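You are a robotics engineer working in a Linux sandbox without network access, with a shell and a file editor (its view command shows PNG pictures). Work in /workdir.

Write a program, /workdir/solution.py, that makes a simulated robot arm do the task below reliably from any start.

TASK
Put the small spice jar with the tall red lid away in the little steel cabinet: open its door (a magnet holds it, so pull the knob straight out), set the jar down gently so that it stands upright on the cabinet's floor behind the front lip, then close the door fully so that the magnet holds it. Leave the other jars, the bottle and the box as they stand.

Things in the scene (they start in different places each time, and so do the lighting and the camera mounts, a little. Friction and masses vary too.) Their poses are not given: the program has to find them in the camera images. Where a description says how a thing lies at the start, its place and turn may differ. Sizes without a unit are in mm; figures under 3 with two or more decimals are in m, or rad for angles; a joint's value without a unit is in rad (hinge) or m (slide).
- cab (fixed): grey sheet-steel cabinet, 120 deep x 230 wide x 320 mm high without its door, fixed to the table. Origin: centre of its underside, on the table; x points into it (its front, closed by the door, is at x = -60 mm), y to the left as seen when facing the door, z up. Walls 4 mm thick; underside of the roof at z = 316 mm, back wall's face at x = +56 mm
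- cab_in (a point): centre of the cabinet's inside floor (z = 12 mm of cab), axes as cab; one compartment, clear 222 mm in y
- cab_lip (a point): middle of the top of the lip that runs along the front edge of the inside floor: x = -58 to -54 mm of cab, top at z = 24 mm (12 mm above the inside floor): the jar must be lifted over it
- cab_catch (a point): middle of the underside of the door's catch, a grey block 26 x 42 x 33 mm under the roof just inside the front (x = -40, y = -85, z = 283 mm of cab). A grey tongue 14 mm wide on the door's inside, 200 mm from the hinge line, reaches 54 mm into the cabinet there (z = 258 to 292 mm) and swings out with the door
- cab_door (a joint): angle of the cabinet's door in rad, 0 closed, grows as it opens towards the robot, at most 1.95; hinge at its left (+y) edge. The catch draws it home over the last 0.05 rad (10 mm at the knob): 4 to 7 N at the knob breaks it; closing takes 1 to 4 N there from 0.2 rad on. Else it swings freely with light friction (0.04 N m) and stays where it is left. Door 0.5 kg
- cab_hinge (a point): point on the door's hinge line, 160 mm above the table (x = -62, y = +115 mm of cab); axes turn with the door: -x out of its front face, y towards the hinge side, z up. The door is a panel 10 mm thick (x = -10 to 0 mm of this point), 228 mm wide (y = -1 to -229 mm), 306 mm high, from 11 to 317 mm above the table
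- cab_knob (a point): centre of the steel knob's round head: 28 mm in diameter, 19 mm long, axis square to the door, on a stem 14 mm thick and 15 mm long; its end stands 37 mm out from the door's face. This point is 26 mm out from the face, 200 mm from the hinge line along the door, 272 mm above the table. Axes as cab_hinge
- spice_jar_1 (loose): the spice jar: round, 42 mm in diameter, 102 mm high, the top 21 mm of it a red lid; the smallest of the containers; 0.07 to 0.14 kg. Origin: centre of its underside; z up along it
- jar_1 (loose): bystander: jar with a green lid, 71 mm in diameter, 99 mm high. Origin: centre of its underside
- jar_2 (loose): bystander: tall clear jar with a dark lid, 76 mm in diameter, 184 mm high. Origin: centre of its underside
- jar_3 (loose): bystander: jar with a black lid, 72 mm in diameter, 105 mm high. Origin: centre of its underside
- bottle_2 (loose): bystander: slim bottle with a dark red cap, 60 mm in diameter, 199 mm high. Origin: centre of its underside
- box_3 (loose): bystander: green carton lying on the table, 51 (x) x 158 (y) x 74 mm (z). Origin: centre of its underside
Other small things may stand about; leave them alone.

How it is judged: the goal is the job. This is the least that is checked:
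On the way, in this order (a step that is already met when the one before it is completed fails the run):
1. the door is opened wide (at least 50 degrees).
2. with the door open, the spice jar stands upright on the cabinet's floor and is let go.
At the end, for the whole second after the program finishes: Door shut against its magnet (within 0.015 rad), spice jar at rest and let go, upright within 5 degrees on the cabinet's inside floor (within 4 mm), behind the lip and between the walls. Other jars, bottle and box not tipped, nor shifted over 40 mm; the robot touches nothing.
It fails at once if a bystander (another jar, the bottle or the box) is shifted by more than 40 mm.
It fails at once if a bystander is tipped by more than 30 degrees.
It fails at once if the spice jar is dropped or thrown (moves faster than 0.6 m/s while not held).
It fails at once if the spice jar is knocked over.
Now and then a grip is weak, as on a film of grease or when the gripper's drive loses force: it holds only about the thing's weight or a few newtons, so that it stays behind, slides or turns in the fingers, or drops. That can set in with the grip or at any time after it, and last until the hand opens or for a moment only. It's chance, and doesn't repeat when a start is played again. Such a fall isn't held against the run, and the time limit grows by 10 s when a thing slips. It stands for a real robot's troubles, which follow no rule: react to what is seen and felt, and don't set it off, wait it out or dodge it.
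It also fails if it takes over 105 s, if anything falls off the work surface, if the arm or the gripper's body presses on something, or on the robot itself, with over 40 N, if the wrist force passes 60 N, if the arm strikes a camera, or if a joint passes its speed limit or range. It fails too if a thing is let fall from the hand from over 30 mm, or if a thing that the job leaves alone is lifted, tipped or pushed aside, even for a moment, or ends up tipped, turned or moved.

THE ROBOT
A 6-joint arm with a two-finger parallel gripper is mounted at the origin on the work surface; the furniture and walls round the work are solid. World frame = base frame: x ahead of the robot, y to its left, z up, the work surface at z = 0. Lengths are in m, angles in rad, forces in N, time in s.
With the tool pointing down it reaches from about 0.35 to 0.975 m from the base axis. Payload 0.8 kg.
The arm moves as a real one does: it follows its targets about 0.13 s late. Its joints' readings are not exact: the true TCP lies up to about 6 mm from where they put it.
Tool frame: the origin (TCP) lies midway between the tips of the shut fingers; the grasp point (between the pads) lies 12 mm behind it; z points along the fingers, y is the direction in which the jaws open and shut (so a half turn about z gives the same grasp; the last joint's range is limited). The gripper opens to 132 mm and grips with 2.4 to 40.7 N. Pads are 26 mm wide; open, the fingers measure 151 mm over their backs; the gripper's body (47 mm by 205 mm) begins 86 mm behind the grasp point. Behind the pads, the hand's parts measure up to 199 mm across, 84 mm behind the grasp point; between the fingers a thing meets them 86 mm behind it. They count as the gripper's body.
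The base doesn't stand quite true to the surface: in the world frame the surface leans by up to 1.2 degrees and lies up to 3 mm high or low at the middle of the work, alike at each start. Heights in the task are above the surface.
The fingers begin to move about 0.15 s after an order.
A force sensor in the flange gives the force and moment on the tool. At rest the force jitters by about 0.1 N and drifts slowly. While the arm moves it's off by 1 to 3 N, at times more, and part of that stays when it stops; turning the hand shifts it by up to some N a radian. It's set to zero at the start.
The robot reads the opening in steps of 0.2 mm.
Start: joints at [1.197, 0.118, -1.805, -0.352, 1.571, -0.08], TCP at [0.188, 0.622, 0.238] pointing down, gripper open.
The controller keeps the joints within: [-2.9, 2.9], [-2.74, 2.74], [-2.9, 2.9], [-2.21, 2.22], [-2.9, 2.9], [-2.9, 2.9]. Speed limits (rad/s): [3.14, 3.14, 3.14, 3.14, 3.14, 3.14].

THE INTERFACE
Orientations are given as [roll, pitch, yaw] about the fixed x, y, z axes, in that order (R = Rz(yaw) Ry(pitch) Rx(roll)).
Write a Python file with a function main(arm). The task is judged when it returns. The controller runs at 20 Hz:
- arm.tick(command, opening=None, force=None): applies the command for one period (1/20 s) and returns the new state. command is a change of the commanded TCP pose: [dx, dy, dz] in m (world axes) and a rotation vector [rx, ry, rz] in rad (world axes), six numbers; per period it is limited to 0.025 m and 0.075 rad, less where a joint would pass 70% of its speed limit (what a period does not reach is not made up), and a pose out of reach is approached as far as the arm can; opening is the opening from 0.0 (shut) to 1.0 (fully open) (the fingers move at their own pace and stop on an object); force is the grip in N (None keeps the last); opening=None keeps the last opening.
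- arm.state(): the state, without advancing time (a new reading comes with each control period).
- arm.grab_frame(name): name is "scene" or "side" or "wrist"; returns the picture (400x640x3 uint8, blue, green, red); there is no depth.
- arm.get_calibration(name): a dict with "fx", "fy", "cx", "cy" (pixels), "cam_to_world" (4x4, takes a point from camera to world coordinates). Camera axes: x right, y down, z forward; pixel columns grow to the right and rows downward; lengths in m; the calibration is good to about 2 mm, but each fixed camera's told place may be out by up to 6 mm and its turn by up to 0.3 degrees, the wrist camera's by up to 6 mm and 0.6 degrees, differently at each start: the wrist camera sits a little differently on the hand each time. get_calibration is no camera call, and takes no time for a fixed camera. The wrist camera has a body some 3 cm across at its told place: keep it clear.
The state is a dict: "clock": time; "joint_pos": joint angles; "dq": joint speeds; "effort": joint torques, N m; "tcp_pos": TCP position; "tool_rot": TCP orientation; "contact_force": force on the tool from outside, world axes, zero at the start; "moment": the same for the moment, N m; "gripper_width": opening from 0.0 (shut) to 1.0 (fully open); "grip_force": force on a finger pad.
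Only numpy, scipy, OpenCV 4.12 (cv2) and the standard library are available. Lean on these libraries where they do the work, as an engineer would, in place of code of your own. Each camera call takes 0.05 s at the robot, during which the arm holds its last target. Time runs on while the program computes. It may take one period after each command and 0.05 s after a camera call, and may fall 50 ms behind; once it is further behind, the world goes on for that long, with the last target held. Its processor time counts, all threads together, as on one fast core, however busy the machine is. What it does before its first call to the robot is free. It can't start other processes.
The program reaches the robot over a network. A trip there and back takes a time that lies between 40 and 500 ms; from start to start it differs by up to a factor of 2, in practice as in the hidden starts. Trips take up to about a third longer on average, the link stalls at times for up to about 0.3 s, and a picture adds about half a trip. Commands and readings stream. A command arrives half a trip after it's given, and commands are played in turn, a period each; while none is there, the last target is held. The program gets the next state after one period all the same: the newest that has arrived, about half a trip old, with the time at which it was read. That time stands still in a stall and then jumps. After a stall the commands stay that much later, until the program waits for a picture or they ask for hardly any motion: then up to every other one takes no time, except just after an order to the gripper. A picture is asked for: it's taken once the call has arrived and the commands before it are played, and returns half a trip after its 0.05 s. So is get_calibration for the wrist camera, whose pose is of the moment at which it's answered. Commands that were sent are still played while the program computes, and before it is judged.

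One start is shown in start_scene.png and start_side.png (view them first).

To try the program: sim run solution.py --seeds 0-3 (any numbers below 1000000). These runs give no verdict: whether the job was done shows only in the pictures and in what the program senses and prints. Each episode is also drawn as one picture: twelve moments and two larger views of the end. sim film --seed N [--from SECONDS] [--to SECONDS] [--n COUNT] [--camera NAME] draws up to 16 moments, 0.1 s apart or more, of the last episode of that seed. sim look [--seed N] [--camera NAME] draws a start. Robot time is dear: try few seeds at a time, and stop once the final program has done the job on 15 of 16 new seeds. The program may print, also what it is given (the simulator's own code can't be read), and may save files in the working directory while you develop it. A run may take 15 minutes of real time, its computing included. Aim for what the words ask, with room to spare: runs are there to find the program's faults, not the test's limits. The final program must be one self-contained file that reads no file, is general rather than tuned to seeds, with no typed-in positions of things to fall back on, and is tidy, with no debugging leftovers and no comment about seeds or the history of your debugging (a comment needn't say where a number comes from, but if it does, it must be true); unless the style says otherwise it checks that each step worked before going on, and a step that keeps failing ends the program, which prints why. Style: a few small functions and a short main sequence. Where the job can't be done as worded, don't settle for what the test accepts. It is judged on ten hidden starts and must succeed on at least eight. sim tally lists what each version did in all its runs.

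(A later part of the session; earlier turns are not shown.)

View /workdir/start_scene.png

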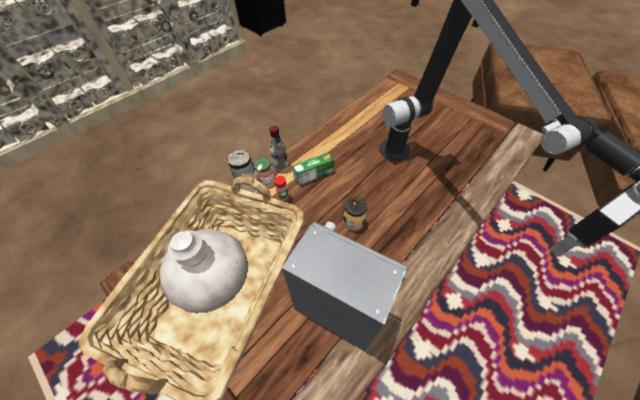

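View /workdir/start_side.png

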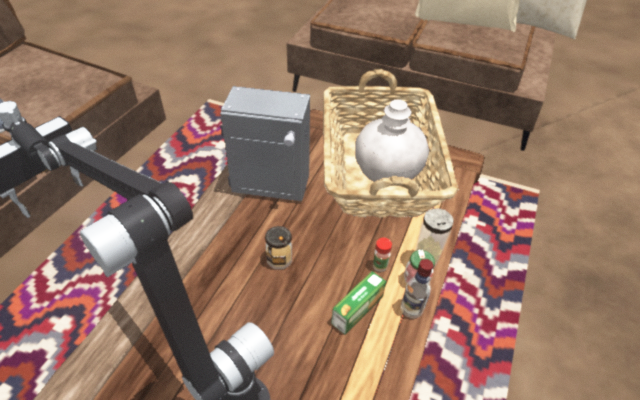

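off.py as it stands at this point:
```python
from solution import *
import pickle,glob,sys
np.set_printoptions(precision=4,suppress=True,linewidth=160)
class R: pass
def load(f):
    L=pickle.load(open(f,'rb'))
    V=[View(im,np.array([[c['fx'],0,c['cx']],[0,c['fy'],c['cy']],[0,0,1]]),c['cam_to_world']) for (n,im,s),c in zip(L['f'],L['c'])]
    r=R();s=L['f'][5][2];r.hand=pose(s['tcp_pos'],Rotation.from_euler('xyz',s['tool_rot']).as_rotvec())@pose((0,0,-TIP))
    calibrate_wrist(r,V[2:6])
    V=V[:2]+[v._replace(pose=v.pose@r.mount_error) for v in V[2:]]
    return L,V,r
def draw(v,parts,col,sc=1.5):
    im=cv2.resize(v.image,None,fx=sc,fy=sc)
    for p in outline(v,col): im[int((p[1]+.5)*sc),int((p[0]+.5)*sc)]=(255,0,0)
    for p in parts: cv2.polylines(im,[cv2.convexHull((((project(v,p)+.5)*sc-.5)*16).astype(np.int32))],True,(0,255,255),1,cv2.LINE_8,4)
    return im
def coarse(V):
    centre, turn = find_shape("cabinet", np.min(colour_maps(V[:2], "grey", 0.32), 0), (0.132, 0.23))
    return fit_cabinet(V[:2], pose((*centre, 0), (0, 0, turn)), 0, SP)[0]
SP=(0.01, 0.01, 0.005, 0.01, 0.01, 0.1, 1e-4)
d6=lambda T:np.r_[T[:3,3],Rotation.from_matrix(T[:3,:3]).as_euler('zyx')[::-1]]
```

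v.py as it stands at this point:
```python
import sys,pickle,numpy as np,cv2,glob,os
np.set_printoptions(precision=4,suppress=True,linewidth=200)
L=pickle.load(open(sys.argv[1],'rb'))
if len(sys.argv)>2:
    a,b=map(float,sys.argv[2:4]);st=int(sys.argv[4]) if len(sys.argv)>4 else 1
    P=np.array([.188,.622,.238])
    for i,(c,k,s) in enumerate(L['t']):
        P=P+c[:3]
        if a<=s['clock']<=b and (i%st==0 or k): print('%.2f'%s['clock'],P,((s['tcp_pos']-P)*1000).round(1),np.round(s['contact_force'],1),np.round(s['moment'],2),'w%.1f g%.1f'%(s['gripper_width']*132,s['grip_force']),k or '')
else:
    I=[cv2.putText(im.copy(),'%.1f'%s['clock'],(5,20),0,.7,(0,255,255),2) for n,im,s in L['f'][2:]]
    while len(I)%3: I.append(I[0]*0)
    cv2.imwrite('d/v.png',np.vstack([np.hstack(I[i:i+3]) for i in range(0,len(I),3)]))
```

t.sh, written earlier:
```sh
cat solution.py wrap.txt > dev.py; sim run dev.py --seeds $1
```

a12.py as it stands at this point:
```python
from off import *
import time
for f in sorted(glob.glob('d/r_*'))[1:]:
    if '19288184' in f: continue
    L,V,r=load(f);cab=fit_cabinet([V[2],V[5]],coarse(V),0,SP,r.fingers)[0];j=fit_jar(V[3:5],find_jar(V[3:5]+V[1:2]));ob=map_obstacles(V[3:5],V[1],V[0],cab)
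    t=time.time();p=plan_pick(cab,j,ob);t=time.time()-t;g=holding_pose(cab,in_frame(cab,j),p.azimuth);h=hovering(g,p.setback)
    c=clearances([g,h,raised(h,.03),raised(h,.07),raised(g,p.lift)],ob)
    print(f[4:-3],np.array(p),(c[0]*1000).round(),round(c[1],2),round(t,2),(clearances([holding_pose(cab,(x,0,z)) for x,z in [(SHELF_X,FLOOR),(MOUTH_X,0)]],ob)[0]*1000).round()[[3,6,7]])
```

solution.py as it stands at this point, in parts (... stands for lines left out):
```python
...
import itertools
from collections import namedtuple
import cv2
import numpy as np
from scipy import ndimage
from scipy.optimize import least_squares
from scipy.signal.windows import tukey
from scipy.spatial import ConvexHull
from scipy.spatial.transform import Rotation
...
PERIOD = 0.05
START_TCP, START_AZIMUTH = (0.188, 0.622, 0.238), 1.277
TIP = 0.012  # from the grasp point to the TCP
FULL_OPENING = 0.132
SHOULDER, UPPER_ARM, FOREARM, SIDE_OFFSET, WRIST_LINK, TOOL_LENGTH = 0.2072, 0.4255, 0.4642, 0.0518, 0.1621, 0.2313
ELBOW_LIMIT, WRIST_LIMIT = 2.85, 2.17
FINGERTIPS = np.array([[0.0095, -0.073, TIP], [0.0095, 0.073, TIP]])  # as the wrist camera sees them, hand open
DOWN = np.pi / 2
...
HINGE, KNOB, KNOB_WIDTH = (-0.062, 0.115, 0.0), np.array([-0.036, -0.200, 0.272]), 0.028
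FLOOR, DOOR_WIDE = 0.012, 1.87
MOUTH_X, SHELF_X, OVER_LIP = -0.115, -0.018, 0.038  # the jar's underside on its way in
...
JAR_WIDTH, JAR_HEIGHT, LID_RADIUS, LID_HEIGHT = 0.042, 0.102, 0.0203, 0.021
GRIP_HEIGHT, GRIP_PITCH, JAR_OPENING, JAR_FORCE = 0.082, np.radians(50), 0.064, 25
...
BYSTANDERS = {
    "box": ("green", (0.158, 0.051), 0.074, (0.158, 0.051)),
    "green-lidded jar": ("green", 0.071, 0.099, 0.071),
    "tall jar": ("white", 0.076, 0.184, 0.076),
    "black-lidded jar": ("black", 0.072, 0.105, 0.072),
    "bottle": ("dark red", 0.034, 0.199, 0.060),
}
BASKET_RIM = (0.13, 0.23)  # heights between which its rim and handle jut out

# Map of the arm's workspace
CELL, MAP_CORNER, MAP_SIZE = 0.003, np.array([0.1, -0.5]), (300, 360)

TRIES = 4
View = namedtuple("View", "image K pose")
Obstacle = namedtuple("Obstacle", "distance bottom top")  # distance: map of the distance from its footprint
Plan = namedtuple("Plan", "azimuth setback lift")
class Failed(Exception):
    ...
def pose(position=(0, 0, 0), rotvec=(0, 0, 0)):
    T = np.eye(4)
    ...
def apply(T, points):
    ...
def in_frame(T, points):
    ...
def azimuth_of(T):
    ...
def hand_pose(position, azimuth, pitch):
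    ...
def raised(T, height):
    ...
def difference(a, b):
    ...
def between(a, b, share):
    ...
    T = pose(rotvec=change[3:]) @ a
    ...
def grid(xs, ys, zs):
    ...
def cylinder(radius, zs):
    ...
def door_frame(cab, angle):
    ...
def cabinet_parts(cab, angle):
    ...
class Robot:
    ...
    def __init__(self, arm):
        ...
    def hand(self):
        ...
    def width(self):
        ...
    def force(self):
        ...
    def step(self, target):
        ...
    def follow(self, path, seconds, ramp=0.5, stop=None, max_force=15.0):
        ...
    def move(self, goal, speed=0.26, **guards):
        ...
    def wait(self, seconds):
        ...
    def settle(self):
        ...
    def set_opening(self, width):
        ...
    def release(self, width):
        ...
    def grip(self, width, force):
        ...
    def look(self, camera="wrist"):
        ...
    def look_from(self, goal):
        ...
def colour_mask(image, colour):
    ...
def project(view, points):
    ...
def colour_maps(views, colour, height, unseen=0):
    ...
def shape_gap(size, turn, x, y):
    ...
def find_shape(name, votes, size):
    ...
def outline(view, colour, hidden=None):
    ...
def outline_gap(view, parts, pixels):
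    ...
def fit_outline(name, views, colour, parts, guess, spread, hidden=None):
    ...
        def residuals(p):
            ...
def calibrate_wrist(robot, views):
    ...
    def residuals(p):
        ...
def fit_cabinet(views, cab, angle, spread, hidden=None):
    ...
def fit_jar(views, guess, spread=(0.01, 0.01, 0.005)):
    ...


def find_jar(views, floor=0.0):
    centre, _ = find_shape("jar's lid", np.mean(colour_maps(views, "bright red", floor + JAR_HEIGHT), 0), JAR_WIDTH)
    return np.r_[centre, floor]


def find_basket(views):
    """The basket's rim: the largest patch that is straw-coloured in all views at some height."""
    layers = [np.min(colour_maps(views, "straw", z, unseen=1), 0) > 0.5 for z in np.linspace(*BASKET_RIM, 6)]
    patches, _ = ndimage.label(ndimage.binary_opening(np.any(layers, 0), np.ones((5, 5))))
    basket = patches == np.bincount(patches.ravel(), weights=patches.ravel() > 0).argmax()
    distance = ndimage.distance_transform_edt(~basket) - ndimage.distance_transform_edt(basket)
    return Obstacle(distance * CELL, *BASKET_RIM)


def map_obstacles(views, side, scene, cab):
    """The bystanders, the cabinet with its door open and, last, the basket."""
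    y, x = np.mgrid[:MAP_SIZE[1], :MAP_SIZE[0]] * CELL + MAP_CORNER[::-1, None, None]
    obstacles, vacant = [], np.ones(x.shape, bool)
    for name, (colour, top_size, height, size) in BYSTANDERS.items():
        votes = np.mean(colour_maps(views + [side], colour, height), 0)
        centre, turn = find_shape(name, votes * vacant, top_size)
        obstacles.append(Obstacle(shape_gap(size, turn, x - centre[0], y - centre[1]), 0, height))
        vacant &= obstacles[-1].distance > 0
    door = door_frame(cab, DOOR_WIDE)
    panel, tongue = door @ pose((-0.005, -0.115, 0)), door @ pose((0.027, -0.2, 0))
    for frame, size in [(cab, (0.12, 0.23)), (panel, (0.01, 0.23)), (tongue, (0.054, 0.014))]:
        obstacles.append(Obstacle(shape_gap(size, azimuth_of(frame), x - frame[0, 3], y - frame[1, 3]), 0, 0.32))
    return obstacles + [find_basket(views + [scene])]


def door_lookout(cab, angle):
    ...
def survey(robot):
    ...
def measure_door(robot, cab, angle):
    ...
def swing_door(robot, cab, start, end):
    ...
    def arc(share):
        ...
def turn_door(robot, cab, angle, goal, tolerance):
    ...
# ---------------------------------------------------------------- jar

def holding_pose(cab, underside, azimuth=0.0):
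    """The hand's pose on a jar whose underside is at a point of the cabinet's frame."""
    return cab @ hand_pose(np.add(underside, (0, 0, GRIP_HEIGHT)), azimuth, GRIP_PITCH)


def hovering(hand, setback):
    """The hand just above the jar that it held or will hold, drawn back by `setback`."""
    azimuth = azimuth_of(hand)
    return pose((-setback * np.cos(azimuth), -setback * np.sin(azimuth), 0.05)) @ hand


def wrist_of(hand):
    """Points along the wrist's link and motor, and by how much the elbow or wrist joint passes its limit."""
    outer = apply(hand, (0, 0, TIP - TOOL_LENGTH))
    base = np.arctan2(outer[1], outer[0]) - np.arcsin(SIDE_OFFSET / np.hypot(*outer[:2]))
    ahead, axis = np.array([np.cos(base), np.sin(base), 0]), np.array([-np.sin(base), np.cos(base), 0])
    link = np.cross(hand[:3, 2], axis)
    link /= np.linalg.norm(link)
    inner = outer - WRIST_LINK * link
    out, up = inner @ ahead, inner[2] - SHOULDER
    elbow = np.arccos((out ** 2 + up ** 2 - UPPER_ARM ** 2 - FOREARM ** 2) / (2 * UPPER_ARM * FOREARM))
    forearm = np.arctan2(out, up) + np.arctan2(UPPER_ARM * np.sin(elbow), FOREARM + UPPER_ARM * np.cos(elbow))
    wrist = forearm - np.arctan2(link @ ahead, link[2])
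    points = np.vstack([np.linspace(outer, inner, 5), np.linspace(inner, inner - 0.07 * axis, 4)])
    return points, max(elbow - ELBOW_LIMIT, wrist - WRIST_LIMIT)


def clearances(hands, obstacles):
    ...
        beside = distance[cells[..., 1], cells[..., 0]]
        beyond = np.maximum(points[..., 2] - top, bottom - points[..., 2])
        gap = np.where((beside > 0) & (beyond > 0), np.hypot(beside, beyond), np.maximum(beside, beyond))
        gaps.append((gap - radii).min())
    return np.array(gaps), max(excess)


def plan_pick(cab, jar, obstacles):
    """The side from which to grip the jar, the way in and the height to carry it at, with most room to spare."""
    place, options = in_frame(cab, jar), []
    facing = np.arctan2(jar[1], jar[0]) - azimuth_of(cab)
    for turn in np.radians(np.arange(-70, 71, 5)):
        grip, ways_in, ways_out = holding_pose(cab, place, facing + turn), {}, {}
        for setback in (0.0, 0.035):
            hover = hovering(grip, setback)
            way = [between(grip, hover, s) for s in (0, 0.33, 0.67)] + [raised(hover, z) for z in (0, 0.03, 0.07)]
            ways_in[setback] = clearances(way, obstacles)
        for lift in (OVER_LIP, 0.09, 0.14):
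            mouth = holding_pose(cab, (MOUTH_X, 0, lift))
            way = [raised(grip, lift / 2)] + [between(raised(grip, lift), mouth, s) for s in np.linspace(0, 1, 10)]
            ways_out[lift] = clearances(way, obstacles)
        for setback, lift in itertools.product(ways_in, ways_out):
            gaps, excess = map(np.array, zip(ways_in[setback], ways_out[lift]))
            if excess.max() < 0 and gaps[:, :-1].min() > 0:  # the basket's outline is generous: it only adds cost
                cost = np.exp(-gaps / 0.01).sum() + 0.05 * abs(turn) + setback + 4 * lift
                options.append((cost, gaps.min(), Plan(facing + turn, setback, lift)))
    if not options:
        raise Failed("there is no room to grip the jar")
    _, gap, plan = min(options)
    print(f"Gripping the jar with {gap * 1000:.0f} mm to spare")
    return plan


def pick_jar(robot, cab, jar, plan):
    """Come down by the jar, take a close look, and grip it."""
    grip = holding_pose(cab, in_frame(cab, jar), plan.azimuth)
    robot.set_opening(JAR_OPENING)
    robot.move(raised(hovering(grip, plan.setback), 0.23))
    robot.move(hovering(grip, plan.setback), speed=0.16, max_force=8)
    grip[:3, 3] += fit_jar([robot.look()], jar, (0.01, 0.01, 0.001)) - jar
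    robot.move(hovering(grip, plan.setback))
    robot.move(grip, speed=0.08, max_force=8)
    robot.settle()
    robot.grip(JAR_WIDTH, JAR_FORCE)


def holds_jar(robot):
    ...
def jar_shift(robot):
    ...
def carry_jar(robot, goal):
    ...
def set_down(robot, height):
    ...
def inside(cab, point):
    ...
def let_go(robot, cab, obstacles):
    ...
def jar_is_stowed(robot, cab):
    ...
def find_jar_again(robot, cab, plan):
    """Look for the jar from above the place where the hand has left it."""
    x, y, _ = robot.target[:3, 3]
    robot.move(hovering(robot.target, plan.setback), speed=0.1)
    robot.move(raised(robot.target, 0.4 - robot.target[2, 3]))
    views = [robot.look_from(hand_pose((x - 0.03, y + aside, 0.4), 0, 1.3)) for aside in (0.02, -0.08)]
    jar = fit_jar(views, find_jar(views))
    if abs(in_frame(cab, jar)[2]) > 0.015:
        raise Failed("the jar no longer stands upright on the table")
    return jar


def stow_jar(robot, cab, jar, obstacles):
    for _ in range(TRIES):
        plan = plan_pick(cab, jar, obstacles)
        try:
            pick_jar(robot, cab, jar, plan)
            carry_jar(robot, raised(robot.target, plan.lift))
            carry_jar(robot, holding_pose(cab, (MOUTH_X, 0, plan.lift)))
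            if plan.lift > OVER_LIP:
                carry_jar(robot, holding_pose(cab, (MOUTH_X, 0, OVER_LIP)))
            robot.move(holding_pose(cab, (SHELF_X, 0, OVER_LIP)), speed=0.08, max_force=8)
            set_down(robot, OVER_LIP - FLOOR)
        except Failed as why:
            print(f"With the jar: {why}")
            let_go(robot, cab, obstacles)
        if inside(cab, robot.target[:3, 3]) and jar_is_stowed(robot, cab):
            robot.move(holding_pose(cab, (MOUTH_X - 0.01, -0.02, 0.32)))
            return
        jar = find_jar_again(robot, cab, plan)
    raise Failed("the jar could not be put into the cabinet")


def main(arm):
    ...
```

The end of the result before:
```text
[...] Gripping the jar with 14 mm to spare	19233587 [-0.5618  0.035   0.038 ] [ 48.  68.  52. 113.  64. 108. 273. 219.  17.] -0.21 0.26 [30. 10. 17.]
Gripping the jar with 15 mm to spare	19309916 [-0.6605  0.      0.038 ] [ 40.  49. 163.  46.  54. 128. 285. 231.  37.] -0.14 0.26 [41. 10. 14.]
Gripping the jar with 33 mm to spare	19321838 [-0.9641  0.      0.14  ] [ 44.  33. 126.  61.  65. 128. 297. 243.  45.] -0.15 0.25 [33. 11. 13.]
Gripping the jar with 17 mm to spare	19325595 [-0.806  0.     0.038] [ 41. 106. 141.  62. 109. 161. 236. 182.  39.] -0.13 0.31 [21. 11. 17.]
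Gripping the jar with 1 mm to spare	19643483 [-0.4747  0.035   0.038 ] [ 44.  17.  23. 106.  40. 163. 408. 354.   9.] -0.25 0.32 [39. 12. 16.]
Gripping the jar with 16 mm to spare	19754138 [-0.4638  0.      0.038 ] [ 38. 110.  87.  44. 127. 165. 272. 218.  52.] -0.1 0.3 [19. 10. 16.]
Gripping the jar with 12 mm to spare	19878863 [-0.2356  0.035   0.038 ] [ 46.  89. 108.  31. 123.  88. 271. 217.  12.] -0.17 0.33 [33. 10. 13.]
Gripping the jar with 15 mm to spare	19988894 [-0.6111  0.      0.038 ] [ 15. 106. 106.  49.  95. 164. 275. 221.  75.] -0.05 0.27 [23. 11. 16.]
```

```bash
cd /workdir; python3 - <<'E'
s=open('solution.py').read()
def rep(a,b):
    global s
    assert a in s,a
    s=s.replace(a,b)
rep("BASKET_RIM = (0.13, 0.23)  # heights between which its rim and handle jut out","BASKET_LAYERS = [(0.13, 0.18), (0.18, 0.23)]  # heights between which its rim and its handle jut out")
rep('''def find_basket(views):
    """The basket's rim: the largest patch that is straw-coloured in all views at some height."""
    layers = [np.min(colour_maps(views, "straw", z, unseen=1), 0) > 0.5 for z in np.linspace(*BASKET_RIM, 6)]
    patches, _ = ndimage.label(ndimage.binary_opening(np.any(layers, 0), np.ones((5, 5))))''','''def find_basket(views, bottom, top):
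    """A layer of the basket: the largest patch that is straw-coloured in all views at some height in it."""
    straw = [np.min(colour_maps(views, "straw", z, unseen=1), 0) > 0.5 for z in np.linspace(bottom, top, 4)]
    patches, _ = ndimage.label(ndimage.binary_opening(np.any(straw, 0), np.ones((5, 5))))''')
rep("Obstacle(distance * CELL, *BASKET_RIM)","Obstacle(distance * CELL, bottom, top)")
rep("[find_basket(views + [scene])]","[find_basket(views + [scene], *layer) for layer in BASKET_LAYERS]")
rep('''            if excess.max() < 0 and gaps[:, :-1].min() > 0:  # the basket's outline is generous: it only adds cost
''','''            # The basket's outline is generous, so it adds to the cost but rules nothing out.
            if excess.max() < 0 and gaps[:, :-len(BASKET_LAYERS)].min() > 0:
''')
open('solution.py','w').write(s)
E
python3 a12.py | paste - - | cut -c1-125; sh t.sh 106,109,111,112
```

```text
Gripping the jar with 12 mm to spare	18902278 [-1.1155  0.      0.14  ] [ 28.  12. 131.  78.  27. 100. 272. 218.  23.  33.] -
Gripping the jar with 13 mm to spare	18907521 [-0.4821  0.      0.038 ] [ 70. 136. 194.  23. 136.  50. 203. 149.  37.  43.] -
Gripping the jar with 15 mm to spare	18908831 [-0.8963  0.      0.038 ] [ 51. 158. 162.  29. 143.  85. 225. 171.  41.  46.] -
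Gripping the jar with 3 mm to spare	18912036 [-0.7762  0.035   0.038 ] [ 36.  36.  21.  97.  47. 145. 312. 258.  25.  36.] -0
Gripping the jar with 11 mm to spare	19220306 [-0.2402  0.      0.038 ] [ 50.  30.  11. 106.  18. 197. 416. 362.  53.  48.] -
Gripping the jar with 16 mm to spare	19220679 [-0.3115  0.      0.038 ] [ 52.  38.  31.  80.  21. 186. 450. 396.  43.  40.] -
Gripping the jar with 15 mm to spare	19222240 [-0.8351  0.      0.038 ] [ 46.  18. 109.  81.  89.  92. 283. 229.  42.  48.] -
Gripping the jar with 14 mm to spare	19233587 [-0.4745  0.035   0.038 ] [ 50.  62.  46. 112.  58. 118. 285. 231.  20.  51.] -
Gripping the jar with 15 mm to spare	19309916 [-0.6605  0.      0.038 ] [ 40.  49. 163.  46.  54. 128. 285. 231.  37.  43.] -
Gripping the jar with 32 mm to spare	19321838 [-0.8768  0.      0.14  ] [ 44.  32. 124.  54.  58. 135. 302. 248.  52.  54.] -
Gripping the jar with 17 mm to spare	19325595 [-0.806  0.     0.038] [ 41. 106. 141.  62. 109. 161. 236. 182.  39.  50.] -0.1
Gripping the jar with 1 mm to spare	19643483 [-0.4747  0.035   0.038 ] [ 44.  17.  23. 106.  40. 163. 408. 354.  17.  33.] -0
Gripping the jar with 16 mm to spare	19754138 [-0.4638  0.      0.038 ] [ 38. 110.  87.  44. 127. 165. 272. 218.  52.  52.] -
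Gripping the jar with 12 mm to spare	19878863 [-0.2356  0.035   0.038 ] [ 46.  89. 108.  31. 123.  88. 271. 217.  12.  53.] -
Gripping the jar with 15 mm to spare	19988894 [-0.6111  0.      0.038 ] [ 15. 106. 106.  49.  95. 164. 275. 221.  74.  81.] -
seed 106: ran (70.53 s, 1.09 s of it while the program computed)
  peaks (forces smoothed over 0.04 s; joint_speed as a share of its limit): {'wrist_N': 19.01, 'joint_speed': 0.47}
  printed:
       survey 15.5 (array([0.6407, 0.2784, 0.0034, 0.0148, 0.0082, 0.2812]), array([ 0.5744, -0.1663,  0.0018]))
    The door stands at 1.880 rad
    Gripping the jar with -1 mm to spare
       plan_pick 27.7 [-0.4758  0.035   0.038 ]
       jar_shift 38.3 [-3.1  1.9  3.8]
       jar_shift 43.9 [-3.6 -0.3  4.3]
       jar_shift 46.4 [-2.3  0.   2.1]
    The jar stands at x = -18, y = 0, z = 8 mm of the cabinet
    The door stands at 0.001 rad
    The jar is put away and the door is shut
    d/r_20290200.pk
seed 109: ran (65.48 s, 1.03 s of it while the program computed)
  peaks (forces smoothed over 0.04 s; joint_speed as a share of its limit): {'wrist_N': 13.31, 'joint_speed': 0.52}
  printed:
       survey 13.9 (array([0.6081, 0.2683, 0.0043, 0.0077, 0.0045, 0.3011]), array([ 0.5362, -0.0123,  0.0014]))
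    The door stands at 1.878 rad
    Gripping the jar with 14 mm to spare
       plan_pick 26.4 [-0.324  0.035  0.038]
       jar_shift 35.9 [-0.9  0.8 -1.2]
       jar_shift 39.8 [-1.   0.7 -1.6]
       jar_shift 42.4 [-0.3  0.3 -2.9]
    The jar stands at x = -15, y = -1, z = 7 mm of the cabinet
    The door stands at -0.001 rad
    The jar is put away and the door is shut
    d/r_20272738.pk
seed 111: ran (66.37 s, 1.11 s of it while the program computed)
  peaks (forces smoothed over 0.04 s; joint_speed as a share of its limit): {'wrist_N': 14.54, 'joint_speed': 0.42}
  printed:
       survey 13.9 (array([ 0.6384,  0.24  ,  0.0023, -0.0018,  0.0027,  0.4049]), array([ 0.4977, -0.1179,  0.0021]))
    The door stands at 1.884 rad
    Gripping the jar with 14 mm to spare
       plan_pick 26.1 [-0.812  0.     0.038]
       jar_shift 35.8 [-0.4  0.6 -3.1]
       jar_shift 40.5 [ 0.3 -0.7 -4.3]
       jar_shift 42.9 [ 0.6  0.6 -5.2]
    The jar stands at x = -13, y = -0, z = 6 mm of the cabinet
    The door stands at -0.003 rad
    The jar is put away and the door is shut
    d/r_20293582.pk
seed 112: ran (66.28 s, 1.11 s of it while the program computed)
  peaks (forces smoothed over 0.04 s; joint_speed as a share of its limit): {'wrist_N': 19.61, 'joint_speed': 0.5}
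  printed:
       survey 13.5 (array([0.6187, 0.3065, 0.0019, 0.0084, 0.0084, 0.2124]), array([ 0.5489, -0.074 ,  0.0058]))
    The door stands at 1.885 rad
    Gripping the jar with 8 mm to spare
       plan_pick 26.1 [0.0026 0.035  0.038 ]
       jar_shift 36.1 [-1.5  1.6 -1.2]
       jar_shift 41.1 [-1.   1.4 -1.5]
       jar_shift 43.6 [-0.5  1.5 -2.5]
    The jar stands at x = -15, y = -0, z = 9 mm of the cabinet
    The door stands at 0.002 rad
    The jar is put away and the door is shut
    d/r_20284163.pk
seed 106 drawn, picture: /workdir/pics/film_26_106.png
seed 109 drawn, picture: /workdir/pics/film_26_109.png
seed 111 drawn, picture: /workdir/pics/film_26_111.png
seed 112 drawn, picture: /workdir/pics/film_26_112.png
4 run
```

```bash
cd /workdir; python3 - <<'E'
s=open('solution.py').read()
def rep(a,b):
    global s
    assert a in s,a
    s=s.replace(a,b)
a=s.index("def plan_pick");b=s.index("def pick_jar")
s=s[:a]+'''def way_out(cab, grip, plan):
    """The hand's stops from the grip to the cabinet's mouth."""
    lifted = raised(grip, plan.lift)
    stops = [lifted, drawn_back(lifted, plan.setback)] if plan.setback else [lifted]
    return stops + [holding_pose(cab, (MOUTH_X, 0, z)) for z in sorted({plan.lift, OVER_LIP}, reverse=True)]


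def plan_pick(cab, jar, obstacles):
    """The side from which to grip the jar, the way in and the height to carry it at, with most room to spare."""
    facing, options = np.arctan2(jar[1], jar[0]) - azimuth_of(cab), []
    for turn, setback, lift in itertools.product(np.linspace(-1.2, 1.2, 21), (0.0, 0.035), (OVER_LIP, 0.09, 0.14)):
        plan = Plan(facing + turn, setback, lift)
        grip = holding_pose(cab, in_frame(cab, jar), plan.azimuth)
        stops = [raised(hovering(grip, plan), 0.08), hovering(grip, plan), grip] + way_out(cab, grip, plan)
        way = []
        for a, b in zip(stops, stops[1:]):
            steps = 1 + int(np.linalg.norm(difference(a, b)[:3]) / 0.03)
            way += [between(a, b, (i + 1) / steps) for i in range(steps)]
        gaps, excess = clearances(way, obstacles)
        # The basket's outline is generous, so it adds to the cost but rules nothing out.
        if excess < 0 and gaps[:-len(BASKET_LAYERS)].min() > 0:
            cost = np.exp(-gaps / 0.01).sum() + 0.03 * abs(turn) + setback + 3 * lift
            options.append((cost, gaps.min(), plan))
    if not options:
        raise Failed("there is no room to grip the jar")
    _, gap, plan = min(options)
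    print(f"Gripping the jar with {gap * 1000:.0f} mm to spare")
    return plan


'''+s[b:]
a=s.index("def hovering");b=s.index("def wrist_of")
s=s[:a]+'''def drawn_back(hand, distance):
    azimuth = azimuth_of(hand)
    return pose((-distance * np.cos(azimuth), -distance * np.sin(azimuth), 0)) @ hand


def hovering(grip, plan):
    """The hand just clear of the jar's top."""
    return raised(drawn_back(grip, plan.setback), 0.05)


'''+s[b:]
s=s.replace(", plan.setback), 0.23",", plan), 0.23").replace("hovering(grip, plan.setback)","hovering(grip, plan)").replace("hovering(robot.target, plan.setback)","hovering(robot.target, plan)")
rep('''            carry_jar(robot, raised(robot.target, plan.lift))
            carry_jar(robot, holding_pose(cab, (MOUTH_X, 0, plan.lift)))
            if plan.lift > OVER_LIP:
                carry_jar(robot, holding_pose(cab, (MOUTH_X, 0, OVER_LIP)))
''','''            for stop in way_out(cab, robot.target, plan):
                carry_jar(robot, stop)
''')
open('solution.py','w').write(s)
E
sed -i 's/hovering(g,p.setback)/hovering(g,p)/' a12.py; python3 a12.py | paste - - | cut -c22-160
cat > a13.py <<'E'
from off import *
for f in sys.argv[1:]:
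    L=pickle.load(open(f,'rb'));F=np.array([s['contact_force'] for c,k,s in L['t']]);t=np.array([s['clock'] for c,k,s in L['t']])
    g=[t[i] for i,(c,k,s) in enumerate(L['t']) if 'force' in k]
    D=np.linalg.norm(ndimage.uniform_filter1d(F,3,axis=0)-ndimage.median_filter(F,(41,1)),axis=1)
    lab,n=ndimage.label(ndimage.binary_dilation(D>2.5,iterations=8))
    print(f,np.round(g,1),[(float(t[lab==i][0].round(1)),float(D[lab==i].max().round(1))) for i in range(1,n+1)])
E
python3 a13.py d/r_202*; python3 v.py d/r_20290200.pk
```

View /workdir/d/v.png

```text
 12 mm to spare	18902278 [-1.0501  0.      0.09  ] [ 28.  12. 131.  78.  19. 103. 273. 218.  29.  40.] -0.27 0.67 [17. 13. 16.]
 13 mm to spare	18907521 [-0.4603  0.      0.038 ] [ 69. 134. 191.  21. 135.  53. 206. 152.  37.  43.] -0.11 0.57 [40.  8. 13.]
 15 mm to spare	18908831 [-0.7    0.     0.038] [ 52. 147. 160.  21. 131. 104. 241. 187.  47.  52.] -0.12 0.61 [50. 12. 15.]
 15 mm to spare	18912036 [-0.8089  0.035   0.038 ] [ 36.  38.  21.  95.  49. 142. 306. 252.  25.  33.] -0.2 0.7 [28. 11. 17.]
 14 mm to spare	19220306 [-1.0365  0.035   0.09  ] [ 33.  16.  25.  86.  20. 141. 326. 272.  14.  26.] -0.23 0.71 [28. 11. 16.]
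 16 mm to spare	19220679 [-0.246  0.     0.038] [ 52.  37.  22.  80.  25. 191. 454. 400.  46.  43.] -0.26 0.74 [70. 11. 16.]
 15 mm to spare	19222240 [-0.846  0.     0.038] [ 46.  18. 109.  83.  89.  92. 283. 229.  42.  48.] -0.16 0.69 [26. 10. 14.]
 17 mm to spare	19233587 [-0.2891  0.035   0.038 ] [ 58.  61.  37. 115.  41. 120. 306. 252.  24.  54.] -0.3 0.61 [30. 10. 17.]
 15 mm to spare	19309916 [-0.6715  0.      0.038 ] [ 38.  49. 165.  46.  57. 128. 282. 228.  37.  43.] -0.14 0.65 [41. 10. 14.]
 13 mm to spare	19321838 [-0.855  0.     0.038] [ 44.  32. 124.  53.  54. 138. 302. 248.  55.  57.] -0.12 0.67 [33. 11. 13.]
 17 mm to spare	19325595 [-0.7842  0.      0.038 ] [ 42. 106. 141.  62. 109. 161. 236. 182.  39.  50.] -0.13 0.6 [21. 11. 17.]
 12 mm to spare	19643483 [-0.4419  0.035   0.038 ] [ 44.  17.  20. 106.  40. 165. 414. 360.  17.  34.] -0.26 0.73 [39. 12. 16.]
 16 mm to spare	19754138 [-0.6165  0.      0.038 ] [ 36. 120. 103.  52. 135. 159. 254. 200.  46.  46.] -0.12 0.63 [19. 10. 16.]
 12 mm to spare	19878863 [-0.0829  0.035   0.038 ] [ 45.  78.  99.  31. 104.  87. 280. 226.  12.  54.] -0.22 0.62 [33. 10. 13.]
 15 mm to spare	19988894 [-0.7638  0.      0.038 ] [ 15. 119. 110.  58. 105. 154. 261. 207.  70.  78.] -0.07 0.6 [23. 11. 16.]
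 14 mm to spare	20272738 [-0.0838  0.035   0.038 ] [ 44.  76.  99.  29. 103.  87. 281. 227.  14.  48.] -0.21 0.57 [33. 11. 16.]
 15 mm to spare	20284163 [0.1349 0.035  0.038 ] [ 67.  69.  50.  59.  77. 147. 400. 346.  18.  44.] -0.31 0.64 [48.  9. 14.]
 12 mm to spare	20290200 [-0.4434  0.035   0.038 ] [ 47.  18.  19. 108.  41. 165. 414. 360.  16.  24.] -0.26 0.71 [39. 13. 16.]
 16 mm to spare	20293582 [-0.8782  0.      0.038 ] [ 45.  77. 100.  51.  66. 159. 272. 218.  54.  54.] -0.11 0.67 [24. 11. 16.]
d/r_20272738.pk [16.4 33.6 54.5] [(16.4, 2.9), (17.4, 6.0), (20.0, 10.9), (45.0, 5.5), (57.3, 3.2), (59.4, 4.1)]
d/r_20284163.pk [16.  33.9 55.3] [(17.1, 5.4), (19.2, 14.6), (46.0, 4.9), (58.2, 3.3), (60.1, 6.9)]
d/r_20290200.pk [18.  35.9 59.2] [(19.0, 6.7), (21.5, 13.9), (49.5, 5.9), (61.8, 3.9), (64.0, 4.4)]
d/r_20293582.pk [16.5 33.6 55.2] [(17.6, 5.1), (20.3, 9.8), (45.8, 5.1), (57.7, 2.7), (60.3, 6.3)]
```

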